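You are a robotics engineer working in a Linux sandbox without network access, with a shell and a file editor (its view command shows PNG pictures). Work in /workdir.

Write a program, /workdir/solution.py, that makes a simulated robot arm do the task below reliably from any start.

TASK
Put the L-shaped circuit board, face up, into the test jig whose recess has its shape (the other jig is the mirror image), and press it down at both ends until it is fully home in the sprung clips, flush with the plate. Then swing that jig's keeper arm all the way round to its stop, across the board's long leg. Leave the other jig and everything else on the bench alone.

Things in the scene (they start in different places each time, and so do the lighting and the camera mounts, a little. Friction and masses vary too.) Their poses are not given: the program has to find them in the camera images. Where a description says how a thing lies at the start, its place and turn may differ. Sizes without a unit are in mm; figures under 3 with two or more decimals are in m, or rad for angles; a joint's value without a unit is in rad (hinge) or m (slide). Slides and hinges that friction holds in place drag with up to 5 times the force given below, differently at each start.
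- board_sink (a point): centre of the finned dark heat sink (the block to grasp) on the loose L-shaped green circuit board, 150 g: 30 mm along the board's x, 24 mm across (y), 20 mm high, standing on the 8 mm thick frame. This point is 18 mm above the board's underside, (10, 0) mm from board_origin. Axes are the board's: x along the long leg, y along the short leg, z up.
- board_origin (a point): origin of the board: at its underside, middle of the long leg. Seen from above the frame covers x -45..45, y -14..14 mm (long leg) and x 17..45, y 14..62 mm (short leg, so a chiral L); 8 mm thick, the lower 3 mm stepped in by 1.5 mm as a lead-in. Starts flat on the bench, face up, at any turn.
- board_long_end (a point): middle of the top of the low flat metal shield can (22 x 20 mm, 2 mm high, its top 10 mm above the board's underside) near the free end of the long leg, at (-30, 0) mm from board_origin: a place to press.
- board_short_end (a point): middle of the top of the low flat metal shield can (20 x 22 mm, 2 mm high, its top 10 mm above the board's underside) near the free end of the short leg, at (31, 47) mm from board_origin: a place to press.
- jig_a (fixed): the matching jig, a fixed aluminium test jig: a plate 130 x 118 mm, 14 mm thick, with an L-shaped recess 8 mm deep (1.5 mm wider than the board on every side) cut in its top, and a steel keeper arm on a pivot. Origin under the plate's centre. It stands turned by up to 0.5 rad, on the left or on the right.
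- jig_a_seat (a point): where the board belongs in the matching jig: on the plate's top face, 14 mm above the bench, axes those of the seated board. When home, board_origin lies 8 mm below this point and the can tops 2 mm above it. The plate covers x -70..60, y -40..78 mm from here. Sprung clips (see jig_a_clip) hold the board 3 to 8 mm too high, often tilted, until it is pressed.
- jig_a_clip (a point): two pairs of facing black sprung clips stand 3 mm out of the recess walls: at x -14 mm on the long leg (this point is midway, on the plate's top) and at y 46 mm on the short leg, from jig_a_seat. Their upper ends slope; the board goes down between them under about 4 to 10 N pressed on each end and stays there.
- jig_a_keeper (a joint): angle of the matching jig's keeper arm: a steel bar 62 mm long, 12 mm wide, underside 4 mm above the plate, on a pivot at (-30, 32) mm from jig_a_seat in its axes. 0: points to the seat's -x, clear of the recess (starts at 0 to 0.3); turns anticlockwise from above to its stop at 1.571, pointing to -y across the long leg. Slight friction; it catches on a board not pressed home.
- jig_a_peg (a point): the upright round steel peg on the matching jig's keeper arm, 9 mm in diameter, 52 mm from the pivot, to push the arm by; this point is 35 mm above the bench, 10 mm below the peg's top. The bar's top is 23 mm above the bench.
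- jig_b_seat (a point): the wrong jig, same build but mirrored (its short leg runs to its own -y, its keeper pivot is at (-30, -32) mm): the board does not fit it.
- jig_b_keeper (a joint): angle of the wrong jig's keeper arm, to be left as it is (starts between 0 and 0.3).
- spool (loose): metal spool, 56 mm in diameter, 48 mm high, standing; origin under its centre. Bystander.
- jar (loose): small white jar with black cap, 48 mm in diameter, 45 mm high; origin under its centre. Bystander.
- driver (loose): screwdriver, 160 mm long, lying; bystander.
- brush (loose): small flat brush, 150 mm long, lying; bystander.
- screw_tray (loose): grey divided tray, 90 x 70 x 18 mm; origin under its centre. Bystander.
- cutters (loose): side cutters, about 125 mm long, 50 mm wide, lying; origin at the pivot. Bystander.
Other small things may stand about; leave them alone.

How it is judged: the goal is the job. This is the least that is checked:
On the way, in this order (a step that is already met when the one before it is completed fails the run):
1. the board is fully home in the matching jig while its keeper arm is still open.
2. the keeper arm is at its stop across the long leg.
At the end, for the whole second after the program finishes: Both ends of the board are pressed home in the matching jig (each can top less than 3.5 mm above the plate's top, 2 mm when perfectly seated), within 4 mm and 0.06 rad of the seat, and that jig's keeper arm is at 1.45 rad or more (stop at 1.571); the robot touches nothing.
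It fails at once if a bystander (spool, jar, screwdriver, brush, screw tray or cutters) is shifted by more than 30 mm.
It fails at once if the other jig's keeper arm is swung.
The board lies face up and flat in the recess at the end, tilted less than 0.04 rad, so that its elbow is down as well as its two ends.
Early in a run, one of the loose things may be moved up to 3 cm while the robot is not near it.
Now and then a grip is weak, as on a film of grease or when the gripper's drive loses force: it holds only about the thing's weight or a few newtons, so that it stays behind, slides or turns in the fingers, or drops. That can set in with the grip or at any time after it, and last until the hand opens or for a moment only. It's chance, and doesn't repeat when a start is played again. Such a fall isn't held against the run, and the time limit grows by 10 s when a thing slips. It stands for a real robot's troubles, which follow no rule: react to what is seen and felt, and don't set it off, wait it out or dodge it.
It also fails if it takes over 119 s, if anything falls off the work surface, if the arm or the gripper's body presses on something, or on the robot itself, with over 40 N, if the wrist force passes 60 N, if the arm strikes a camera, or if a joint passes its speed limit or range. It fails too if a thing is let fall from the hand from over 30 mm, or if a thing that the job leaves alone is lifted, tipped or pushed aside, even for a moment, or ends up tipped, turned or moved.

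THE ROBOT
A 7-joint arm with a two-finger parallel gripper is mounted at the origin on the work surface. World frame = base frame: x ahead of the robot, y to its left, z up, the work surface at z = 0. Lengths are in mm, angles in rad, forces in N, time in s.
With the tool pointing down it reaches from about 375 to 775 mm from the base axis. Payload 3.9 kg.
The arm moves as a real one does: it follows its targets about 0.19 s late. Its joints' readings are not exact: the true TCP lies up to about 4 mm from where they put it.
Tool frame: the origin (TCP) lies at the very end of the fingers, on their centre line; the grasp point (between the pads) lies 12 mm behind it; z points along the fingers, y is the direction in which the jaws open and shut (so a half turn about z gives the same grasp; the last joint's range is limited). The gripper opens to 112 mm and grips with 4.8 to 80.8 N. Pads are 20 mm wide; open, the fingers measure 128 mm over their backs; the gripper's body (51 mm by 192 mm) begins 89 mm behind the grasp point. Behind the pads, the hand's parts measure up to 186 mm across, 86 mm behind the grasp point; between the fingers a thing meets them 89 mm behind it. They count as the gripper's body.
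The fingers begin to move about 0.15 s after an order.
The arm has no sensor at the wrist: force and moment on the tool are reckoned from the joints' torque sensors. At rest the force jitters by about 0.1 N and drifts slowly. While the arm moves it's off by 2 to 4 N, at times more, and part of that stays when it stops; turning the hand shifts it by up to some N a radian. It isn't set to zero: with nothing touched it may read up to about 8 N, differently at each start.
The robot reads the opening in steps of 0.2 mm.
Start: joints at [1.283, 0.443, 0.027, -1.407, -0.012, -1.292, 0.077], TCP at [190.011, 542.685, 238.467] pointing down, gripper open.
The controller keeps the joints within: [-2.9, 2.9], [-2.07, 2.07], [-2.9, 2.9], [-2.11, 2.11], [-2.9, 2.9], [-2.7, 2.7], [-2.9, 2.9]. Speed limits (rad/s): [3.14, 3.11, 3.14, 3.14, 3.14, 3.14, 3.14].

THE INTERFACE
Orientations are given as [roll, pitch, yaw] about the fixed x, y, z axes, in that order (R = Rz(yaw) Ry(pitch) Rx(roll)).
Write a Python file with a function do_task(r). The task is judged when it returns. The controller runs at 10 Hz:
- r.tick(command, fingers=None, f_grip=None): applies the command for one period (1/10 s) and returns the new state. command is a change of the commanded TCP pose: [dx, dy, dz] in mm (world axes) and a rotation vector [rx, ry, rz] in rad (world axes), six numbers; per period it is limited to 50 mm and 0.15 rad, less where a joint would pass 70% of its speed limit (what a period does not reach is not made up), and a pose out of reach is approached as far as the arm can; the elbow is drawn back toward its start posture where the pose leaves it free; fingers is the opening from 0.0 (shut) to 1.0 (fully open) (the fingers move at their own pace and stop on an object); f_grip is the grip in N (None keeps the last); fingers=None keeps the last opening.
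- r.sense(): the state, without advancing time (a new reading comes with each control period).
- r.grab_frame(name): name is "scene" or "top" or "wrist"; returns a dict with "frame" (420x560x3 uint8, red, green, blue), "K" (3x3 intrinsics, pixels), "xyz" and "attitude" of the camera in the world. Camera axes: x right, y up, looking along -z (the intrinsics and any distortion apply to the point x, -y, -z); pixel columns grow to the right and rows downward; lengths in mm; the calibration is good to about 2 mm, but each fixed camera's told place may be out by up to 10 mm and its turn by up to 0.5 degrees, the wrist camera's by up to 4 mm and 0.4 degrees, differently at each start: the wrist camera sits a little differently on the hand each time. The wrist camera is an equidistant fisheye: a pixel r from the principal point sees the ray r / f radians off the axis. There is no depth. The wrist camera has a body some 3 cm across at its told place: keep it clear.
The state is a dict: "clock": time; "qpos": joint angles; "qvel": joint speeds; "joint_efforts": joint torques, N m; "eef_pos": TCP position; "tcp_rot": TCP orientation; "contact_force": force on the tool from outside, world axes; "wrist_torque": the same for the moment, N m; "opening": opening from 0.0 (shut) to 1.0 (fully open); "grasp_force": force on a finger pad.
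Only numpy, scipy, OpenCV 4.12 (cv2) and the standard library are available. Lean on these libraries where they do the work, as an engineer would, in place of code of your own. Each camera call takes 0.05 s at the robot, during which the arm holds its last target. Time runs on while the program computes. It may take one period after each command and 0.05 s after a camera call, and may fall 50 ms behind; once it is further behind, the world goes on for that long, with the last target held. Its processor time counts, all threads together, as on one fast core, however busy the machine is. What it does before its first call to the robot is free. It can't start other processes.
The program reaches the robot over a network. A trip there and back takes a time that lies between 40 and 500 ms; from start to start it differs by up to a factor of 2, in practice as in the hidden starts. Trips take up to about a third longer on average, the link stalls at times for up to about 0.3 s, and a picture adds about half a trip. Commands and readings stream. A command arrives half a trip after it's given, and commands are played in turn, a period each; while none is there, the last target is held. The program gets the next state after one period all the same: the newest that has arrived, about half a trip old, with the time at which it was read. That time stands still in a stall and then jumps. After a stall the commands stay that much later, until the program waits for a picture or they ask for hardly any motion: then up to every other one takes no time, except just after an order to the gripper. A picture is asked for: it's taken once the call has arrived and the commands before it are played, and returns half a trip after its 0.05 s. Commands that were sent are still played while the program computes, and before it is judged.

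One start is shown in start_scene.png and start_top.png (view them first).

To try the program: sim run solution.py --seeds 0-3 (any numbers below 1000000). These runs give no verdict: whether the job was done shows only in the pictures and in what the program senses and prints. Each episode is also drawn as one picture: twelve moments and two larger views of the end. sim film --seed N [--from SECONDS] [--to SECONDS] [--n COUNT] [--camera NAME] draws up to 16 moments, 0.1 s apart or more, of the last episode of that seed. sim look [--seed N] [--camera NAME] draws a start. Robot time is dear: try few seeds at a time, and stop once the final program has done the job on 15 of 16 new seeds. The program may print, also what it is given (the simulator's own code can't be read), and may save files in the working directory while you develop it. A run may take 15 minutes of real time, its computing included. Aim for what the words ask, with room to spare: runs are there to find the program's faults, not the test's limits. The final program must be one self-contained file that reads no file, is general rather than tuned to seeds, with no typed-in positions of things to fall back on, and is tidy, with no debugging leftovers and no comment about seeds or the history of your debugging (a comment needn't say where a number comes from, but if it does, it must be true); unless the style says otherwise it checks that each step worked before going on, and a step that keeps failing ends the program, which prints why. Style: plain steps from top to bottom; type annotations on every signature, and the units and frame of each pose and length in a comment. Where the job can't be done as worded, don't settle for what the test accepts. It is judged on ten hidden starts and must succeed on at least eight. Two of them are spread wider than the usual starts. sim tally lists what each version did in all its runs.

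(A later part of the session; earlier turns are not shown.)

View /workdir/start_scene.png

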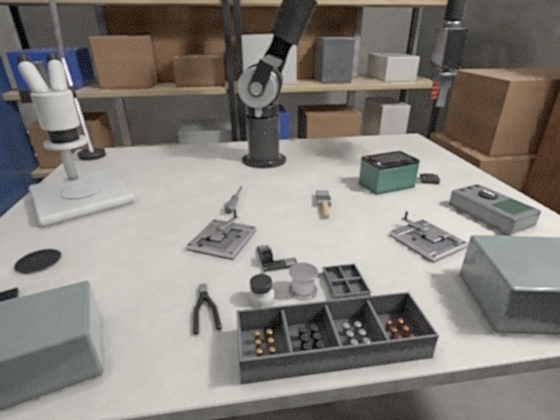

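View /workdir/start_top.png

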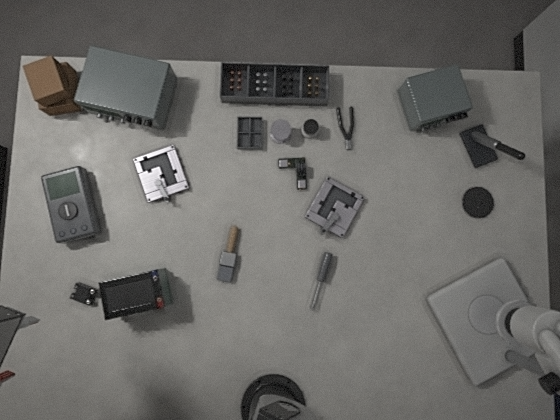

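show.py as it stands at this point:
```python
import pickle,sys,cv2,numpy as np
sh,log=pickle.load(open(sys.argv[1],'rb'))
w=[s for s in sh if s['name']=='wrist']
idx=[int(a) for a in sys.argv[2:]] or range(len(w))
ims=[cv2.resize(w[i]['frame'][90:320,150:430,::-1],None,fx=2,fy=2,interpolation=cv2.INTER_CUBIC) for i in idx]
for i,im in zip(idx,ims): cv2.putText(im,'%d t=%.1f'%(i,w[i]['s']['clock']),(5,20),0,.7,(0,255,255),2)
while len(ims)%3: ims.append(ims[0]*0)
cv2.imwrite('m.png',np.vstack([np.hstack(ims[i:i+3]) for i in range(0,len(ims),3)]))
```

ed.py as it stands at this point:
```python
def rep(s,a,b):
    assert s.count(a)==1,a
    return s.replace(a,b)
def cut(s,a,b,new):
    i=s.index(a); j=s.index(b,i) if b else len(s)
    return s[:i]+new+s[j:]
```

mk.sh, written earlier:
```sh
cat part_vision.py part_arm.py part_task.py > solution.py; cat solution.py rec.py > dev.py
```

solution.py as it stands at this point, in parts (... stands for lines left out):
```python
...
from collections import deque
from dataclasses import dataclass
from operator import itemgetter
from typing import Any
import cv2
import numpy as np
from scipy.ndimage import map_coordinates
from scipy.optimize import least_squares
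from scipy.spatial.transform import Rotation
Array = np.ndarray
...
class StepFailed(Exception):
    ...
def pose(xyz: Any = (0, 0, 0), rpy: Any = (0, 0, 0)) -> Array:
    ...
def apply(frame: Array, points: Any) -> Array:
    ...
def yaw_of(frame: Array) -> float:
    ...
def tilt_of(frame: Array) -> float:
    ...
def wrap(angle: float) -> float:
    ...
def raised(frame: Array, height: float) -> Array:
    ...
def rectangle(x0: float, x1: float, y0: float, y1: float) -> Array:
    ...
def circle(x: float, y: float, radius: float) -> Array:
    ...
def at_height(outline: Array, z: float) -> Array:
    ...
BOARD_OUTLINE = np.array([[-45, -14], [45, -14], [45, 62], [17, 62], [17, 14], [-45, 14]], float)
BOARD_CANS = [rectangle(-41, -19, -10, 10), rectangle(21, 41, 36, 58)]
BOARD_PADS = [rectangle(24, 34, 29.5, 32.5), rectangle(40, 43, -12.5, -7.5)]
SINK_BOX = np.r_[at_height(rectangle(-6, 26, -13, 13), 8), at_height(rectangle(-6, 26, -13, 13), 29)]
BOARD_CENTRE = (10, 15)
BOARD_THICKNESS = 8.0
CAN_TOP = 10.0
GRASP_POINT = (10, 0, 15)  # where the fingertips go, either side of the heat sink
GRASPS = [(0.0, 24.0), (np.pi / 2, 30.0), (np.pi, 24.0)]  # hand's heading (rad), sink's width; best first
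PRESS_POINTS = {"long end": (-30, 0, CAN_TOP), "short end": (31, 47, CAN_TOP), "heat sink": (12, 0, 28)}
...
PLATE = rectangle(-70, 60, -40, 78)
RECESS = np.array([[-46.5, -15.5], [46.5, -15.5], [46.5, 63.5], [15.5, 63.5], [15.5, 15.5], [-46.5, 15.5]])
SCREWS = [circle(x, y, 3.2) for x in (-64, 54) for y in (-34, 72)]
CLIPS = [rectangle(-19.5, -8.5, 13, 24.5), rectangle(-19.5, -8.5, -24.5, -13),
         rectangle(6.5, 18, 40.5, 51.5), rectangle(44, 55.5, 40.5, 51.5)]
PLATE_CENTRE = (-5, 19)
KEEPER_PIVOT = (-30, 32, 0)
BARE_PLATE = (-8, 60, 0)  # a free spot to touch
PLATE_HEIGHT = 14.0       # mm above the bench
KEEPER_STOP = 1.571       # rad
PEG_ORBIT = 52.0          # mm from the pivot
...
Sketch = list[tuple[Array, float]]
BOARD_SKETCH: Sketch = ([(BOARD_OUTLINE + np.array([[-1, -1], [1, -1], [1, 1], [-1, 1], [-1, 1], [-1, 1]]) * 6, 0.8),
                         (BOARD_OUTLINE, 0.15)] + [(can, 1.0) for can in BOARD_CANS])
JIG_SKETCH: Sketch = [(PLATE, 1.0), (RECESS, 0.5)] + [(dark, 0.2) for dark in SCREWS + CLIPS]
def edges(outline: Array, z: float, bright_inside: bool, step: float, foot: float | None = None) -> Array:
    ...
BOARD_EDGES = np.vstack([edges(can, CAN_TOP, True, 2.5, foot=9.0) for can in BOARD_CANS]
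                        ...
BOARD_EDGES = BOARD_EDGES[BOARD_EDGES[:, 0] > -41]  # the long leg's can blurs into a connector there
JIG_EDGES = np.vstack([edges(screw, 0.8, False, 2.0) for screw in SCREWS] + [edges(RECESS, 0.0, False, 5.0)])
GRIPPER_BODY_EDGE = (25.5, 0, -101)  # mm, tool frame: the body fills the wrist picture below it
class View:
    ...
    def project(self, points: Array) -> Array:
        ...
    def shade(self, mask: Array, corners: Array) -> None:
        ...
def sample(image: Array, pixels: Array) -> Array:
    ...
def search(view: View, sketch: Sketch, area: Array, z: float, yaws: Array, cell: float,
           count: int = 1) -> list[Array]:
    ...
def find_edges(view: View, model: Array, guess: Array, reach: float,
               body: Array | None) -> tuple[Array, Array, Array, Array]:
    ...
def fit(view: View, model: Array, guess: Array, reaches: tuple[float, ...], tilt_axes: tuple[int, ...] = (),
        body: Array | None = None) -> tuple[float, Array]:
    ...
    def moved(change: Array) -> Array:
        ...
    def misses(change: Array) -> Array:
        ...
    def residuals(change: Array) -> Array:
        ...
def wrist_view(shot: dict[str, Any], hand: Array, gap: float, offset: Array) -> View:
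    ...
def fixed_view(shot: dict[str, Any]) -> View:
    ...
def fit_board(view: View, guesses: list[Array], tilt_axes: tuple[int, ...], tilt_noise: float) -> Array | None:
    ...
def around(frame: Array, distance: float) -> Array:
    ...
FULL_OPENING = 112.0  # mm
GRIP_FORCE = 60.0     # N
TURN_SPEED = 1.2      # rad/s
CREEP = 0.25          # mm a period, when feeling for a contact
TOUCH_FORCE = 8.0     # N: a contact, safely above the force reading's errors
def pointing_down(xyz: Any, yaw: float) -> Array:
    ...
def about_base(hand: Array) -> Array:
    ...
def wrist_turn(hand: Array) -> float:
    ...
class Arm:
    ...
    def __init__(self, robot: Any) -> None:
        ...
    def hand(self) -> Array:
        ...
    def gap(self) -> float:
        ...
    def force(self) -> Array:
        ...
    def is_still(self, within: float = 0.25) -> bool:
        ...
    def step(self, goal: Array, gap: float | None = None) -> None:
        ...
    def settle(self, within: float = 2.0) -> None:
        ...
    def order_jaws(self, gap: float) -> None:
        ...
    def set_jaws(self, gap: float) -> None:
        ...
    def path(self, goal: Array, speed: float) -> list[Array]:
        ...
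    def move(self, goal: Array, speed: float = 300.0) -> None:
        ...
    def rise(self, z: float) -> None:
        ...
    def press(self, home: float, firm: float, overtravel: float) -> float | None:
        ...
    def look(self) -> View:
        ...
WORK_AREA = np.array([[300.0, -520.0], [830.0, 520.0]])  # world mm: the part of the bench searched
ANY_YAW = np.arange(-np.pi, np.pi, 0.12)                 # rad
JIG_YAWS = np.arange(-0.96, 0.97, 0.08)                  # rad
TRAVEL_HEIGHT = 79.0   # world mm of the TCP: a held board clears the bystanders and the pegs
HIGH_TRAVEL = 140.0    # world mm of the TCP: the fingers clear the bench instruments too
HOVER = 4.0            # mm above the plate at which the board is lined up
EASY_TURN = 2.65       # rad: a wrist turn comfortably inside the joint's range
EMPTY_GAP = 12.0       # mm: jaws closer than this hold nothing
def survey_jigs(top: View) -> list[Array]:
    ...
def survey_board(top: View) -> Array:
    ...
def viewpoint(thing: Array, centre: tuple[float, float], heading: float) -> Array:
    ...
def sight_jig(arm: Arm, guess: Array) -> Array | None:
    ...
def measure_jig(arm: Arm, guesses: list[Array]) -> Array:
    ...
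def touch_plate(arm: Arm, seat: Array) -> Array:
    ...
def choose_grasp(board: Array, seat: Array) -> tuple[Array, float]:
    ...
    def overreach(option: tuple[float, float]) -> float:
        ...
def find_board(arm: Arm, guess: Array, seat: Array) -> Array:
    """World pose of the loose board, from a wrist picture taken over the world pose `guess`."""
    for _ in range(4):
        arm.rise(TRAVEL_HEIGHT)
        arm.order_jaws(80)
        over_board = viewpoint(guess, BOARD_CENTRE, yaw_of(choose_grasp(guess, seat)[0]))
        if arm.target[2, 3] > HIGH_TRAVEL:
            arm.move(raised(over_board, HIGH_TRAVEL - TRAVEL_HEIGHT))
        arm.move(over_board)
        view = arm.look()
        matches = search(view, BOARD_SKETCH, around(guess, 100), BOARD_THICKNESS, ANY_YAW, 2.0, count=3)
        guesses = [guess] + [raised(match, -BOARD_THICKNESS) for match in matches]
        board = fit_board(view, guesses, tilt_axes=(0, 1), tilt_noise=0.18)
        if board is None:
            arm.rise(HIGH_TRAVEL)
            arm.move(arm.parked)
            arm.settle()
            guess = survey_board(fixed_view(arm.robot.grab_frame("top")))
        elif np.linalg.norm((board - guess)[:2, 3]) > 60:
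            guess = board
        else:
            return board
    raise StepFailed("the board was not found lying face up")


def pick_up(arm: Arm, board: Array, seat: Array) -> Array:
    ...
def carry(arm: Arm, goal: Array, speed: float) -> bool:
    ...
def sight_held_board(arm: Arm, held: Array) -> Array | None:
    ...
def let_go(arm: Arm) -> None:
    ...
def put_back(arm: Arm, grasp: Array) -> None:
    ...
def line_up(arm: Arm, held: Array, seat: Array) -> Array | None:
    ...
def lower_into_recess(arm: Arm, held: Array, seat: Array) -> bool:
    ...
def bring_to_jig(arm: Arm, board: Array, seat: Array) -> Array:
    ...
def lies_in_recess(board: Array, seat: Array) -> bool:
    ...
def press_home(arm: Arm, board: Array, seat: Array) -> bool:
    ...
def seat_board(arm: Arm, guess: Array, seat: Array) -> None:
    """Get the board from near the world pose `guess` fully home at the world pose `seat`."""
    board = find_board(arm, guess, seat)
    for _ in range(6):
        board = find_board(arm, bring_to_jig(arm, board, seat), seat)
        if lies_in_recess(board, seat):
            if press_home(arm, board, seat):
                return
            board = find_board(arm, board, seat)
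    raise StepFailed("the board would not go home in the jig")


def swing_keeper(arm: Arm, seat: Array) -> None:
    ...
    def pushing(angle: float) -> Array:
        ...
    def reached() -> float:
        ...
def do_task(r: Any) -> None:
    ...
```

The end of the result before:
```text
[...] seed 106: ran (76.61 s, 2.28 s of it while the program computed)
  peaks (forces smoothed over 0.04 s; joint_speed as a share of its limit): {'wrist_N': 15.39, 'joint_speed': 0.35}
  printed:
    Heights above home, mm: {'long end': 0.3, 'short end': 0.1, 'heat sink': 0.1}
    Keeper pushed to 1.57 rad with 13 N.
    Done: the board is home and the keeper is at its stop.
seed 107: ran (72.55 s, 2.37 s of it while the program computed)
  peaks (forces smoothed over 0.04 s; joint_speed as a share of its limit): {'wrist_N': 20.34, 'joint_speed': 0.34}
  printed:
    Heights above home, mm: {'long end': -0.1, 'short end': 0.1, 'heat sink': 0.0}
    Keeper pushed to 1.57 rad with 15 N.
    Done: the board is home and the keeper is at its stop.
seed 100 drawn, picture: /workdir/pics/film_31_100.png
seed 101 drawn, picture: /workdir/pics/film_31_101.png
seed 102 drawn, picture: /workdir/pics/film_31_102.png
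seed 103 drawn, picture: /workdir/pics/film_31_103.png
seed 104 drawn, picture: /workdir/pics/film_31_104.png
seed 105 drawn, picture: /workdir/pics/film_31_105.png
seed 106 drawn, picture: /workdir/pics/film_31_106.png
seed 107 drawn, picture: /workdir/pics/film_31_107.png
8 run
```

```bash
cd /workdir; sim film --seed 105 --from 18 --to 63 --n 16 --camera wrist; cat > ends.py <<'E'
import cv2,numpy as np,sys
ims=[]
for n in sys.argv[1:]:
    im=cv2.imread(n); w=cv2.resize(im[790:960,230:430],None,fx=2,fy=2,interpolation=cv2.INTER_CUBIC)
    cv2.putText(w,n.split('_')[-1][:-4],(4,20),0,.7,(0,255,255),2); ims.append(w)
cv2.imwrite('m.png',np.vstack([np.hstack(ims[i:i+4]) for i in range(0,len(ims),4)]))
E
python3 ends.py pics/film_31_10?.png
```

View /workdir/m.png

```text
picture: /workdir/pics/part_3_105.png
```

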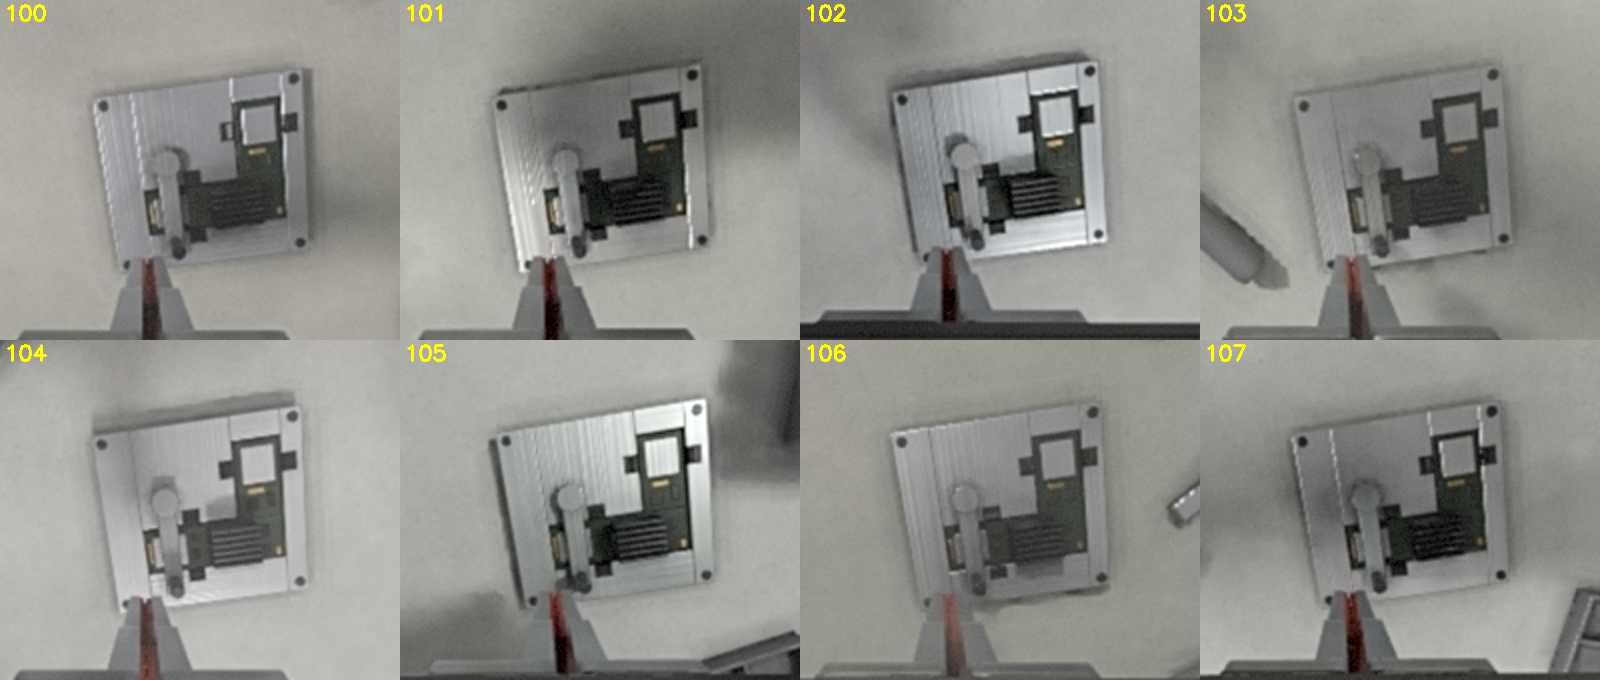

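View /workdir/pics/part_3_105.png

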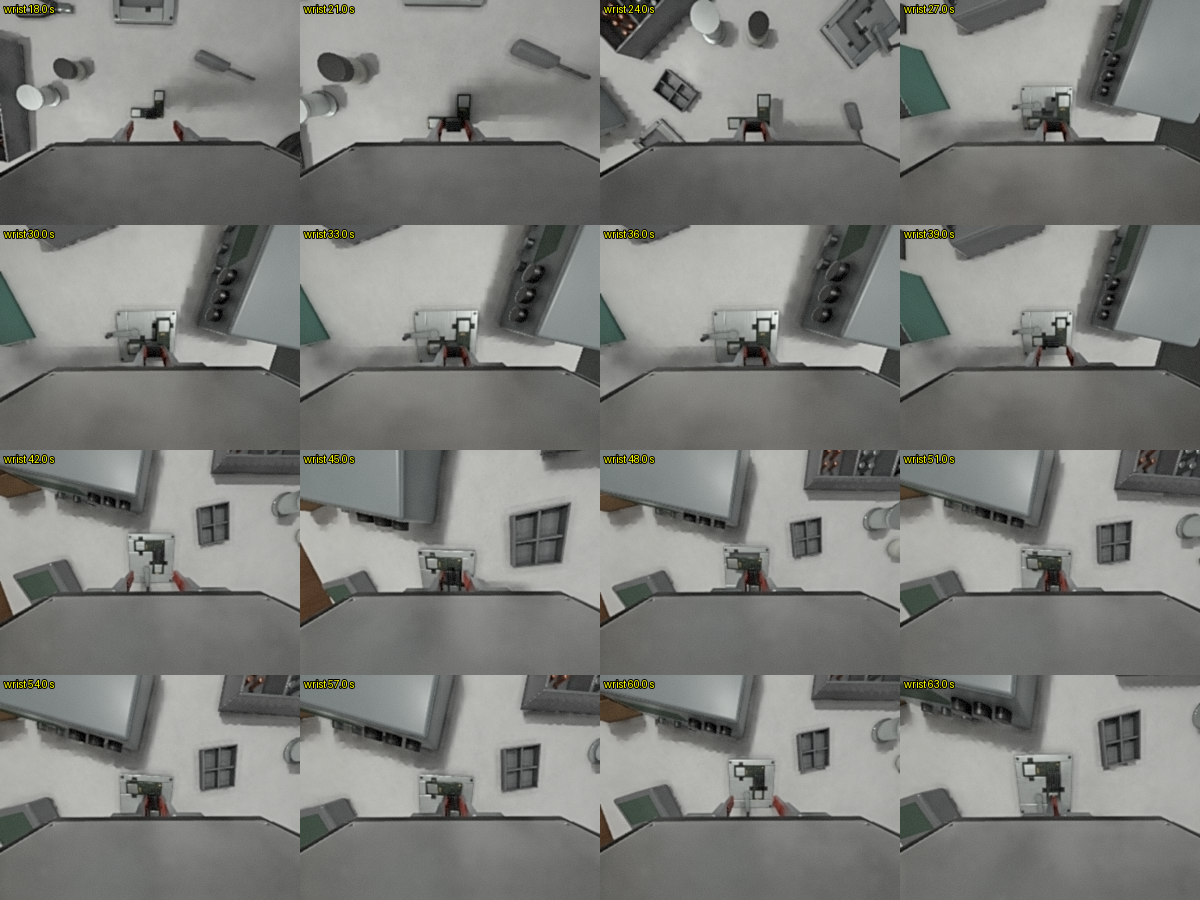

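```bash
cd /workdir; sim run dev.py --seeds 105 | tee o.txt; python3 show.py $(grep -o 'd/run.*pkl' o.txt | head -1) 4 5 6
```

View /workdir/m.png

```text
seed 105: ran (74.59 s, 2.33 s of it while the program computed)
  peaks (forces smoothed over 0.04 s; joint_speed as a share of its limit): {'wrist_N': 27.04, 'joint_speed': 0.34}
  printed:
      4.7 sight_jig [633.48 289.68  14.62   0.     0.     0.03] best 0.96
      8.1 sight_jig [630.97 285.86  14.71   0.     0.     0.03] best 0.97
       off [-0.62 -3.22 -1.08]
     13.9 touch_plate [630.26 289.06  15.8    0.     0.     0.03] 
     19.1 find_board [497.44 -29.07   2.03   0.     0.    -2.92] best 0.97
     27.3 sight_held_board [ 0.47  0.79 49.85  0.    0.    0.01] best 1.00
     29.8 sight_held_board [ 0.09  0.07 13.93 -0.    0.    0.  ] best 1.00
     32.0 sight_held_board [ 0.05 -0.12  3.68  0.    0.    0.  ] best 1.00
     42.8 find_board [ 0.57 -0.05 -6.11  0.    0.   -0.  ] best 0.99
    Heights above home, mm: {'long end': -0.2, 'short end': 0.1, 'heat sink': -0.0}
    Keeper pushed to 1.56 rad with 15 N.
    Done: the board is home and the keeper is at its stop.
    d/run_17992233951.pkl
seed 105 drawn, picture: /workdir/pics/film_32_105.png
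1 run
```

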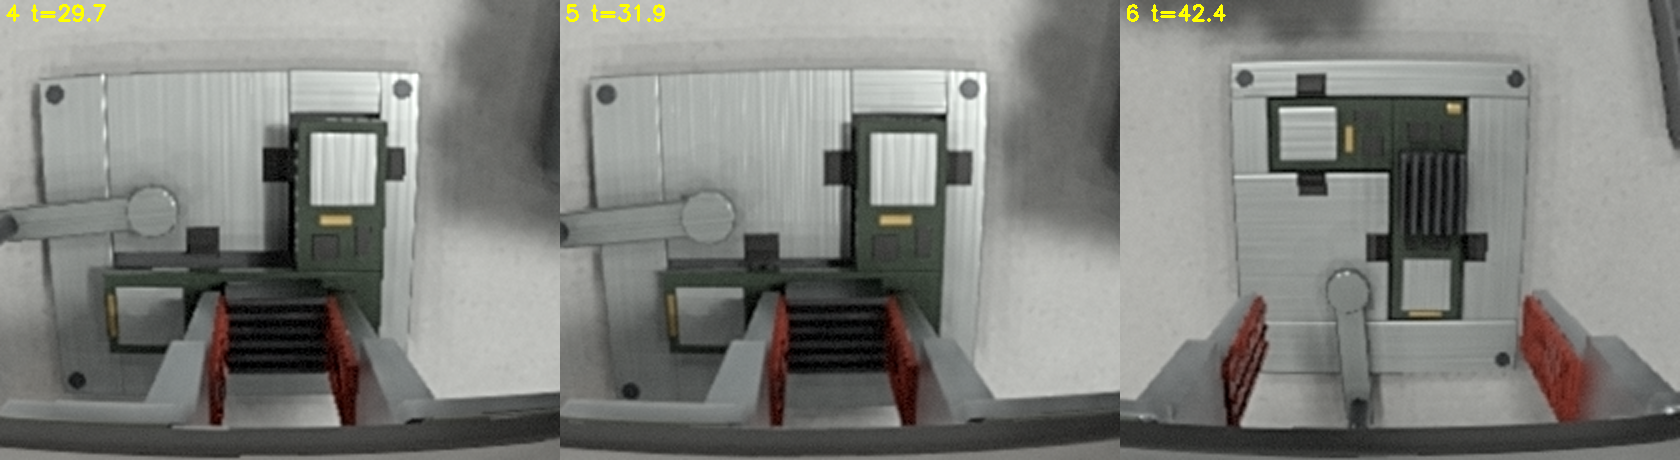

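```bash
cd /workdir; cat > tt3.py <<'E'
from solution import *
import pickle,glob
np.set_printoptions(precision=2,suppress=True,linewidth=200)
rng=np.random.default_rng(0); C=[]
for n in sorted(glob.glob('d/run_*.seat')):
    sh,log=pickle.load(open(n[:-5],'rb')); seat,off=pickle.load(open(n,'rb'))
    for i,f in enumerate([s for s in sh if s['name']=='wrist'][2:]):
        s=f['s'];H=pose(s['eef_pos'],s['tcp_rot']);gap=s['opening']*112
        if gap<70: continue
        v=wrist_view(f,H,gap,off); g=raised(search(v,BOARD_SKETCH,around(H,100),8,ANY_YAW,2.)[0],-8); g0=v.grey.copy()
        C.append((n[-14:-9],i,v,g,seat)); o=[]
        for k in range(6):
            v.grey=g0+cv2.GaussianBlur(rng.normal(0,4,g0.shape).astype(np.float32),(0,0),.7)
            q,b=fit(v,BOARD_EDGES,g@pose(rng.normal(0,1,3),(0,0,rng.normal(0,.02))),(8,6,4,2.5),(0,1),SINK_BOX)
            ql,l=fit(v,BOARD_EDGES,pose(b[:3,3],(0,0,yaw_of(b))),(6,4,2.5),(),SINK_BOX); o.append((tilt_of(b),q,ql,l[2,3]))
        v.grey=g0; o=np.array(o); print(n[-14:-9],i,'tilt %.2f..%.2f'%(o[:,0].min(),o[:,0].max()),'share %.2f level min %.2f max %.2f z %.1f'%(o[:,1].mean(),o[:,2].min(),o[:,2].max(),o[:,3].mean()))
pickle.dump(C,open('d/loose.pk','wb'))
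E
python3 tt3.py
```

```text
17809 0 tilt 0.05..0.05 share 1.00 level min 1.00 max 1.00 z 2.8
17809 3 tilt 0.04..0.05 share 0.99 level min 0.97 max 0.99 z 8.6
17852 0 tilt 0.07..0.10 share 1.00 level min 1.00 max 1.00 z 1.3
17852 3 tilt 0.03..0.04 share 1.00 level min 1.00 max 1.00 z 8.8
19091 0 tilt 0.04..0.05 share 0.96 level min 0.99 max 0.99 z 2.9
19091 1 tilt 0.11..0.12 share 1.00 level min 0.96 max 1.00 z 2.4
19159 0 tilt 0.09..0.10 share 1.00 level min 0.99 max 1.00 z 1.4
19159 3 tilt 0.03..0.11 share 0.99 level min 1.00 max 1.00 z 8.5
19200 0 tilt 0.07..0.08 share 0.96 level min 0.94 max 0.94 z 3.0
19200 3 tilt 0.07..0.09 share 1.00 level min 1.00 max 1.00 z 9.9
19249 0 tilt 0.12..0.12 share 1.00 level min 0.99 max 0.99 z 3.3
19249 5 tilt 0.02..0.03 share 1.00 level min 0.97 max 1.00 z 9.6
19870 0 tilt 0.12..0.12 share 0.99 level min 0.95 max 0.99 z 3.4
19870 3 tilt 0.02..0.04 share 0.99 level min 0.99 max 1.00 z 9.8
19942 0 tilt 0.12..0.16 share 0.97 level min 0.97 max 0.99 z 2.6
19942 4 tilt 0.04..0.04 share 0.99 level min 0.97 max 1.00 z 8.9
22562 0 tilt 0.04..0.05 share 0.96 level min 0.99 max 0.99 z 3.0
22562 3 tilt 0.09..0.10 share 0.97 level min 0.97 max 0.97 z 8.2
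23289 0 tilt 0.12..0.13 share 1.00 level min 0.97 max 0.99 z 2.5
23289 3 tilt 0.10..0.11 share 0.99 level min 0.88 max 0.91 z 8.9
23395 0 tilt 0.08..0.10 share 0.91 level min 0.91 max 0.92 z 2.3
23395 3 tilt 0.05..0.08 share 0.96 level min 0.97 max 0.97 z 8.9
23397 0 tilt 0.04..0.18 share 0.99 level min 0.96 max 0.99 z 3.3
23397 4 tilt 0.07..0.09 share 0.98 level min 0.97 max 0.99 z 9.6
24025 0 tilt 0.12..0.13 share 1.00 level min 1.00 max 1.00 z 2.1
24025 1 tilt 0.09..0.11 share 0.99 level min 0.97 max 0.99 z 2.0
24366 0 tilt 0.05..0.06 share 0.99 level min 0.99 max 1.00 z 2.6
24697 0 tilt 0.01..0.02 share 0.99 level min 0.99 max 0.99 z 2.2
25921 0 tilt 0.12..0.13 share 1.00 level min 0.95 max 0.99 z 2.2
25921 2 tilt 0.26..0.66 share 0.24 level min 0.00 max 0.39 z 24.2
26885 0 tilt 0.04..0.05 share 0.99 level min 0.99 max 0.99 z 3.4
26885 2 tilt 0.06..0.07 share 1.00 level min 0.97 max 0.99 z 17.8
26885 6 tilt 0.09..0.10 share 1.00 level min 1.00 max 1.00 z 12.7
27913 0 tilt 0.00..0.01 share 0.99 level min 0.99 max 0.99 z 2.2
27913 2 tilt 0.06..0.08 share 1.00 level min 1.00 max 1.00 z 15.9
27913 3 tilt 0.05..0.06 share 1.00 level min 1.00 max 1.00 z 14.8
27913 4 tilt 0.06..0.07 share 1.00 level min 1.00 max 1.00 z 15.7
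27913 8 tilt 0.02..0.03 share 1.00 level min 1.00 max 1.00 z 8.0
29512 0 tilt 0.09..0.10 share 1.00 level min 1.00 max 1.00 z 1.6
29512 1 tilt 0.07..0.08 share 1.00 level min 0.99 max 1.00 z 1.6
29512 3 tilt 0.41..0.42 share 0.95 level min 0.66 max 0.68 z 4.2
29512 7 tilt 0.09..0.11 share 1.00 level min 1.00 max 1.00 z 8.6
30610 0 tilt 0.05..0.05 share 1.00 level min 0.96 max 0.97 z 1.2
30610 1 tilt 0.04..0.05 share 1.00 level min 1.00 max 1.00 z 1.0
30610 5 tilt 0.09..0.10 share 1.00 level min 1.00 max 1.00 z 8.2
33951 0 tilt 0.08..0.09 share 0.97 level min 0.95 max 0.96 z 2.0
33951 4 tilt 0.16..0.20 share 0.98 level min 0.99 max 0.99 z 9.6
```

```bash
cd /workdir; cat > tt4.py <<'E'
from solution import *
import pickle
C=pickle.load(open('d/loose.pk','rb'))
S2=BOARD_SKETCH[1:]
S3=[(BOARD_SKETCH[0][0]*0+BOARD_OUTLINE+(BOARD_SKETCH[0][0]-BOARD_OUTLINE)/2,.6)]+BOARD_SKETCH[1:]
for n,i,v,g,seat in C:
    if n=='25921' and i==2: g=raised(seat,-4); cv2.imwrite('m.png',cv2.resize(v.grey,None,fx=2,fy=2))
    out=[]
    for S in (BOARD_SKETCH,S2,S3):
        m=search(v,S,around(g,100),8,ANY_YAW,2.,4)
        ok=[np.linalg.norm((x-g)[:2,3])<9 and abs(wrap(yaw_of(x)-yaw_of(g)))<.2 for x in m]
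        out.append(ok.index(True) if any(ok) else 'X')
    if out!=[0,0,0]: print(n,i,out)
E
python3 tt4.py
```

View /workdir/m.png

```text
25921 2 [1, 0, 0]
[ WARN:0@27.115] global loadsave.cpp:1063 imwrite_ Unsupported depth image for selected encoder is fallbacked to CV_8U.
```

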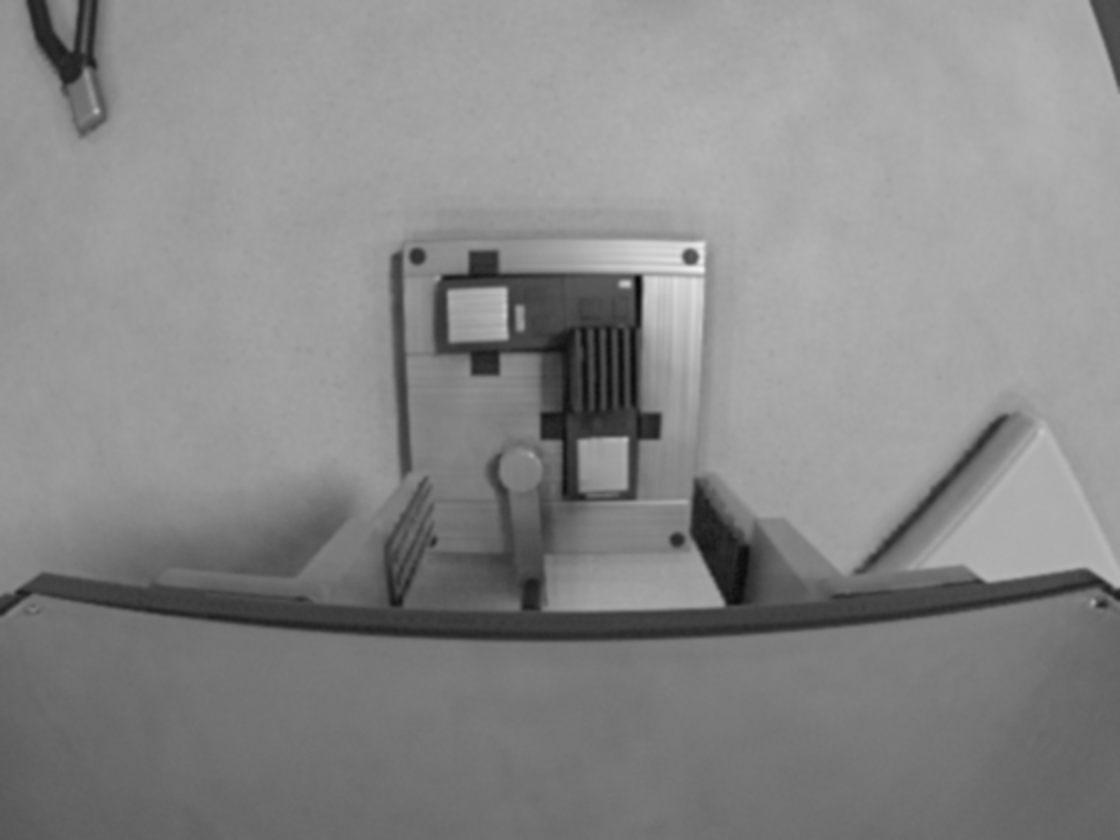

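```bash
cd /workdir; cat > tt5.py <<'E'
from solution import *
import pickle,glob
S3=[(BOARD_OUTLINE+(BOARD_SKETCH[0][0]-BOARD_OUTLINE)/2,.6)]+BOARD_SKETCH[1:]
seen=set();mt=cv2.matchTemplate
import solution
for n in sorted(glob.glob('d/run_*.seat')):
    sh,log=pickle.load(open(n[:-5],'rb')); k=round(sh[0]['xyz'][0],2)
    if k in seen: continue
    seen.add(k); v=fixed_view(sh[0]); out=[]
    for S in (BOARD_SKETCH,S3):
        acc=[]
        def spy(*a,**k): o=mt(*a,**k); acc.append(o); return o
        cv2.matchTemplate=spy
        m=search(v,S,WORK_AREA,8,ANY_YAW,2.5)[0]; A=np.nan_to_num(np.array(acc),posinf=0).max(0); r,c=np.unravel_index(A.argmax(),A.shape); b=A.max(); A[max(r-20,0):r+20,max(c-20,0):c+20]=0
        out.append('%s %.2f  %.2f/%.2f'%(m[:2,3],yaw_of(m),b,A.max()))
    print(*out,sep='  |  ')
E
python3 tt5.py
```

```text
[570.  -32.5] -2.90  0.79/0.63  |  [570.  -32.5] -2.90  0.73/0.67
[495.  107.5] -2.90  0.78/0.61  |  [495.  107.5] -2.90  0.71/0.67
[ 595.  -157.5] 2.38  0.84/0.62  |  [ 595.  -157.5] 2.38  0.81/0.65
[ 495. -100.] 0.82  0.79/0.61  |  [ 495. -100.] 0.70  0.75/0.67
[582.5  35. ] -1.94  0.82/0.63  |  [582.5  35. ] -1.94  0.75/0.66
[632.5 132.5] -0.98  0.82/0.62  |  [632.5 132.5] -0.98  0.79/0.66
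[ 582.5 -117.5] -0.98  0.82/0.65  |  [ 585.  -117.5] -0.98  0.80/0.66
[520. -70.] -1.82  0.85/0.62  |  [520. -70.] -1.82  0.82/0.65
[555.  50.] -0.38  0.81/0.63  |  [552.5  50. ] -0.38  0.79/0.66
[570.  -72.5] 1.90  0.81/0.63  |  [570.  -72.5] 1.90  0.75/0.66
[615.  45.] -0.26  0.83/0.62  |  [615.  45.] -0.26  0.76/0.66
[ 615.  -122.5] 1.90  0.84/0.66  |  [ 615.  -122.5] 1.90  0.82/0.66
[590. -50.] 1.18  0.86/0.62  |  [590. -50.] 1.18  0.82/0.69
[500.   77.5] 1.90  0.82/0.63  |  [500.   77.5] 1.90  0.75/0.67
[465.  95.] -0.14  0.83/0.63  |  [465.  95.] -0.14  0.82/0.67
[495. -40.] -2.90  0.82/0.63  |  [495. -40.] -2.90  0.76/0.67
```

```bash
cd /workdir; python3 - <<'E'
from ed import *
s=open('part_task.py').read()
s=rep(s,"tilt_noise=0.18","tilt_noise=0.3"); s=rep(s,"2.0, count=3)","2.0, count=4)")
s=rep(s,'''            board = find_board(arm, board, seat)
''','''            board = find_board(arm, board, seat)
        print("The board is not home; grasping it again.")
''')
open('part_task.py','w').write(s)
E
sh mk.sh; sim run solution.py --seeds 200-215 > f2.txt; grep -v -e drawn -e printed: f2.txt | sed 's/(forces.*limit)//'; python3 ends.py $(grep -o '/workdir/pics/film.*png' f2.txt)
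```

View /workdir/m.png

```text
seed 200: ran (76.84 s, 2.23 s of it while the program computed)
  peaks : {'wrist_N': 21.31, 'joint_speed': 0.36}
    Heights above home, mm: {'long end': -0.2, 'short end': -0.0, 'heat sink': -0.1}
    Keeper pushed to 1.58 rad with 18 N.
    Done: the board is home and the keeper is at its stop.
seed 201: ran (80.6 s, 2.41 s of it while the program computed)
  peaks : {'wrist_N': 19.06, 'joint_speed': 0.33}
    The board caught on the way in; lifting it to line it up again.
    Heights above home, mm: {'long end': -0.1, 'short end': 0.1, 'heat sink': -0.0}
    Keeper pushed to 1.57 rad with 15 N.
    Done: the board is home and the keeper is at its stop.
seed 202: ran (72.16 s, 2.24 s of it while the program computed)
  peaks : {'wrist_N': 20.63, 'joint_speed': 0.33}
    Heights above home, mm: {'long end': -0.1, 'short end': 0.1, 'heat sink': 0.0}
    Keeper pushed to 1.57 rad with 11 N.
    Done: the board is home and the keeper is at its stop.
seed 203: ran (76.56 s, 2.33 s of it while the program computed)
  peaks : {'wrist_N': 20.84, 'joint_speed': 0.36}
    Heights above home, mm: {'long end': -0.2, 'short end': 0.1, 'heat sink': -0.0}
    Keeper pushed to 1.58 rad with 17 N.
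    Done: the board is home and the keeper is at its stop.
seed 204: ran (72.62 s, 2.46 s of it while the program computed)
  peaks : {'wrist_N': 25.22, 'joint_speed': 0.33}
    Heights above home, mm: {'long end': -0.1, 'short end': 0.0, 'heat sink': -0.0}
    Keeper pushed to 1.57 rad with 18 N.
    Done: the board is home and the keeper is at its stop.
seed 205: ran (79.78 s, 2.66 s of it while the program computed)
  peaks : {'wrist_N': 23.78, 'joint_speed': 0.34}
    The board caught on the way in; lifting it to line it up again.
    Heights above home, mm: {'long end': 0.2, 'short end': 0.1, 'heat sink': 0.0}
    Keeper pushed to 1.57 rad with 18 N.
    Done: the board is home and the keeper is at its stop.
seed 206: ran (73.27 s, 2.23 s of it while the program computed)
  peaks : {'wrist_N': 20.0, 'joint_speed': 0.35}
    Heights above home, mm: {'long end': -0.2, 'short end': 0.0, 'heat sink': -0.0}
    Keeper pushed to 1.57 rad with 18 N.
    Done: the board is home and the keeper is at its stop.
seed 207: ran (74.51 s, 2.28 s of it while the program computed)
  peaks : {'wrist_N': 19.81, 'joint_speed': 0.36}
    Heights above home, mm: {'long end': -0.1, 'short end': 0.1, 'heat sink': 0.0}
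    Keeper pushed to 1.58 rad with 13 N.
    Done: the board is home and the keeper is at its stop.
seed 208: ran (71.79 s, 2.49 s of it while the program computed)
  peaks : {'wrist_N': 24.87, 'joint_speed': 0.33}
    Heights above home, mm: {'long end': -0.2, 'short end': 0.0, 'heat sink': -0.0}
    Keeper pushed to 1.57 rad with 15 N.
    Done: the board is home and the keeper is at its stop.
seed 209: ran (77.88 s, 2.38 s of it while the program computed)
  peaks : {'wrist_N': 16.36, 'joint_speed': 0.35}
    Heights above home, mm: {'long end': -0.1, 'short end': 0.1, 'heat sink': -0.0}
    Keeper pushed to 1.57 rad with 15 N.
    Done: the board is home and the keeper is at its stop.
seed 210: ran (73.11 s, 2.23 s of it while the program computed)
  peaks : {'wrist_N': 14.66, 'joint_speed': 0.33}
    Heights above home, mm: {'long end': -0.1, 'short end': 0.0, 'heat sink': 0.1}
    Keeper pushed to 1.57 rad with 9 N.
    Done: the board is home and the keeper is at its stop.
seed 211: ran (69.77 s, 2.2 s of it while the program computed)
  peaks : {'wrist_N': 20.54, 'joint_speed': 0.34}
    Heights above home, mm: {'long end': -0.1, 'short end': 0.1, 'heat sink': 0.0}
    Keeper pushed to 1.57 rad with 15 N.
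    Done: the board is home and the keeper is at its stop.
seed 212: ran (79.18 s, 2.21 s of it while the program computed)
  peaks : {'wrist_N': 17.89, 'joint_speed': 0.34}
    Heights above home, mm: {'long end': 0.0, 'short end': 0.1, 'heat sink': 0.1}
    Keeper pushed to 1.57 rad with 11 N.
    Done: the board is home and the keeper is at its stop.
seed 213: ran (74.57 s, 2.22 s of it while the program computed)
  peaks : {'wrist_N': 19.12, 'joint_speed': 0.35}
    Heights above home, mm: {'long end': 0.5, 'short end': 0.1, 'heat sink': 0.1}
    Keeper pushed to 1.57 rad with 12 N.
    Done: the board is home and the keeper is at its stop.
seed 214: ran (96.29 s, 2.37 s of it while the program computed)
  peaks : {'wrist_N': 21.3, 'joint_speed': 0.34}
    The board caught on the way in; lifting it to line it up again.
    Heights above home, mm: {'long end': 0.1, 'short end': 0.1, 'heat sink': 0.0}
    Keeper pushed to 1.57 rad with 17 N.
    Done: the board is home and the keeper is at its stop.
seed 215: ran (73.53 s, 2.24 s of it while the program computed)
  peaks : {'wrist_N': 18.03, 'joint_speed': 0.33}
    Heights above home, mm: {'long end': -0.1, 'short end': 0.1, 'heat sink': 0.0}
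    Keeper pushed to 1.57 rad with 12 N.
    Done: the board is home and the keeper is at its stop.
16 run
```

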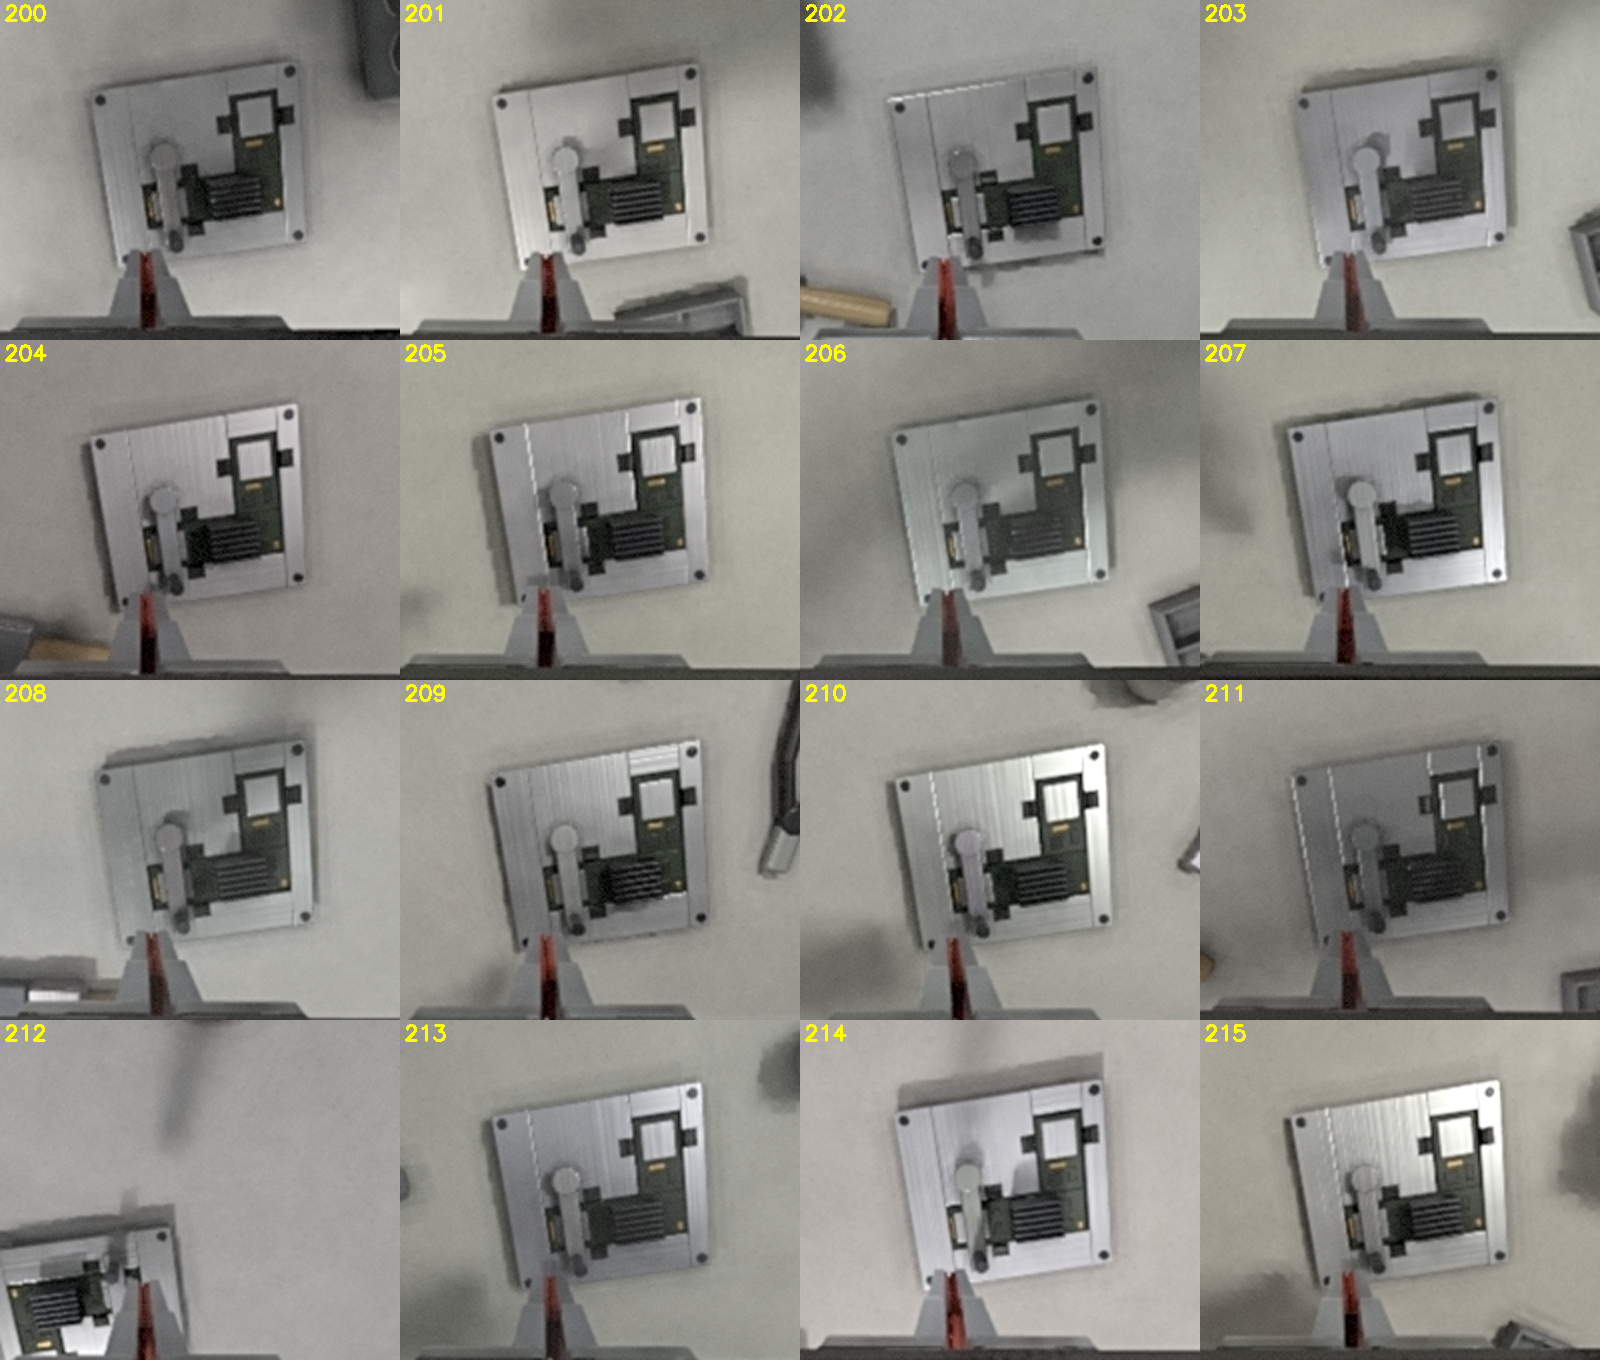

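```bash
cd /workdir; for s in $(seq 200 215); do sim film --seed $s --camera top --n 2 | sed 's/picture: //'; done > tops.txt; python3 - <<'E'
import cv2,numpy as np
ims=[]
for n in open('tops.txt').read().split():
    im=cv2.imread(n); h,w=im.shape[:2]
    a,b=im[:,:w//2],im[:,w//2:2*(w//2)]
    g=[cv2.GaussianBlur(cv2.cvtColor(x,cv2.COLOR_BGR2GRAY),(0,0),.7) for x in(a,b)]
    o=np.dstack([g[1],g[1],g[0]]); H,W=o.shape[:2]; o=cv2.resize(o[int(.15*H):int(.8*H),int(.15*W):int(.85*W)],(480,334))
    cv2.putText(o,n.split('_')[-1][:-4],(4,20),0,.7,(0,255,255),2); ims.append(o)
print(im.shape)
cv2.imwrite('m.png',np.vstack([np.hstack(ims[i:i+4]) for i in range(0,16,4)]))
E
sim tally | tail -20
```

View /workdir/m.png

```text
(450, 1200, 3)
versions 1-5: 11 runs
version 6, dev.py: 4 runs, on seeds 6,9-11; peak wrist force 29 N, highest fall 0 mm, largest shift of a thing to be left alone 0 mm
version 7, inj0.py: 1 runs, on seeds 12; peak wrist force 18 N, highest fall 0 mm, largest shift of a thing to be left alone 0 mm
version 8, inj1.py: 1 runs, on seeds 13; peak wrist force 19 N, highest fall 0 mm, largest shift of a thing to be left alone 0 mm
version 9, inj2.py: 1 runs, on seeds 14; peak wrist force 50 N, highest fall 0 mm, largest shift of a thing to be left alone 0 mm
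version 10, inj0.py: 1 runs, on seeds 12; peak wrist force 17 N, highest fall 0 mm, largest shift of a thing to be left alone 0 mm
version 11, inj1.py: 1 runs, on seeds 13; peak wrist force 19 N, highest fall 0 mm, largest shift of a thing to be left alone 0 mm
version 12, inj2.py: 1 runs, on seeds 14; peak wrist force 18 N, highest fall 0 mm, largest shift of a thing to be left alone 0 mm
version 13, inj0.py: 1 runs, on seeds 15; peak wrist force 25 N, highest fall 0 mm, largest shift of a thing to be left alone 0 mm
version 14, inj1.py: 1 runs, on seeds 9; peak wrist force 19 N, highest fall 0 mm, largest shift of a thing to be left alone 0 mm
version 15, solution.py: 8 runs, on seeds 100-107; peak wrist force 27 N, highest fall 1 mm, largest shift of a thing to be left alone 0 mm
version 16, dev.py: 1 runs, on seeds 105; peak wrist force 27 N, highest fall 0 mm, largest shift of a thing to be left alone 0 mm
version 17, solution.py as it stands: 16 runs, on seeds 200-215; peak wrist force 25 N, highest fall 0 mm, largest shift of a thing to be left alone 0 mm
```

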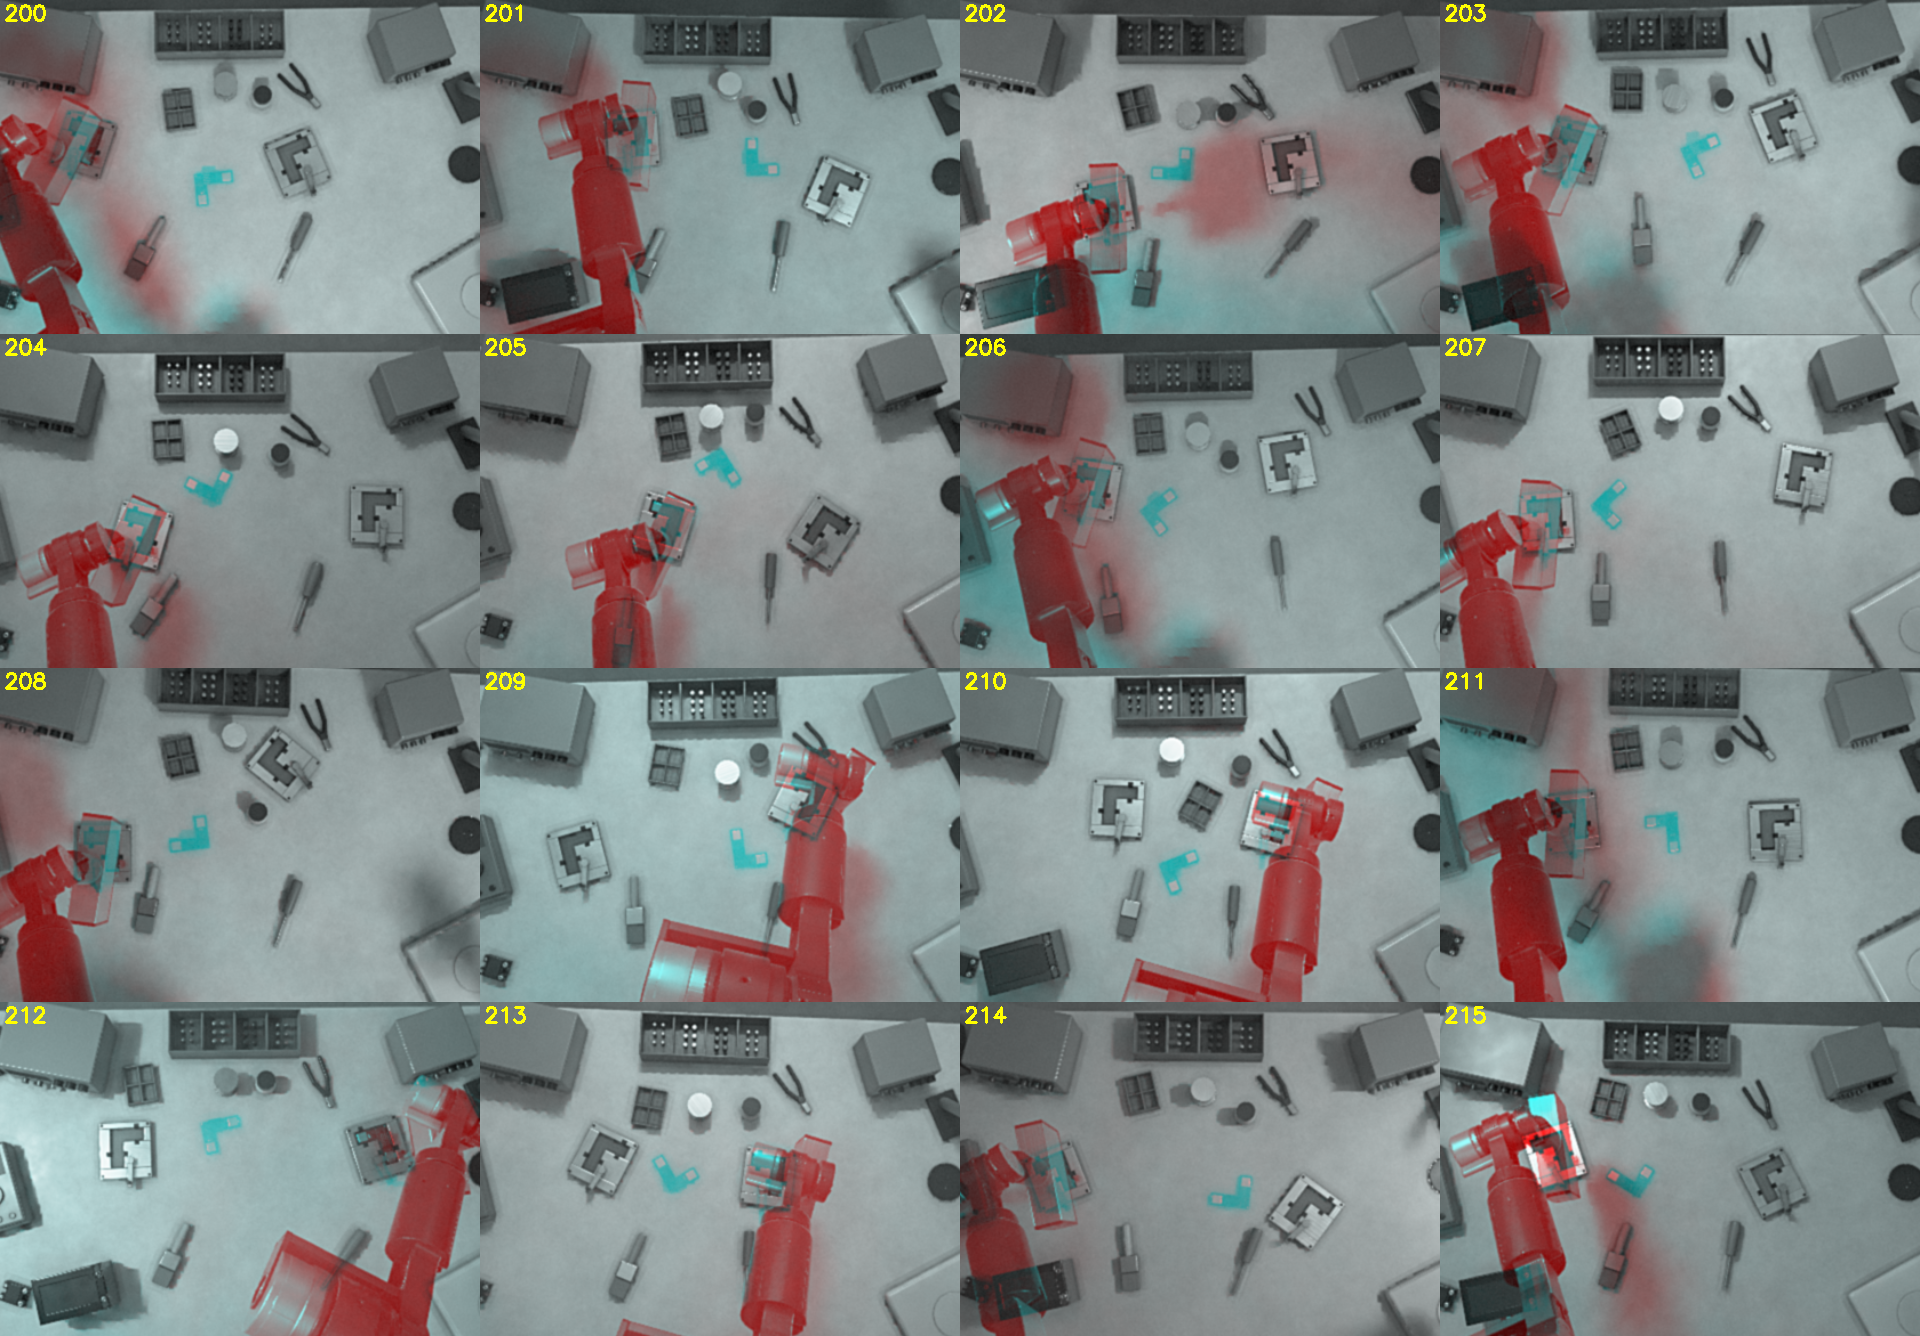

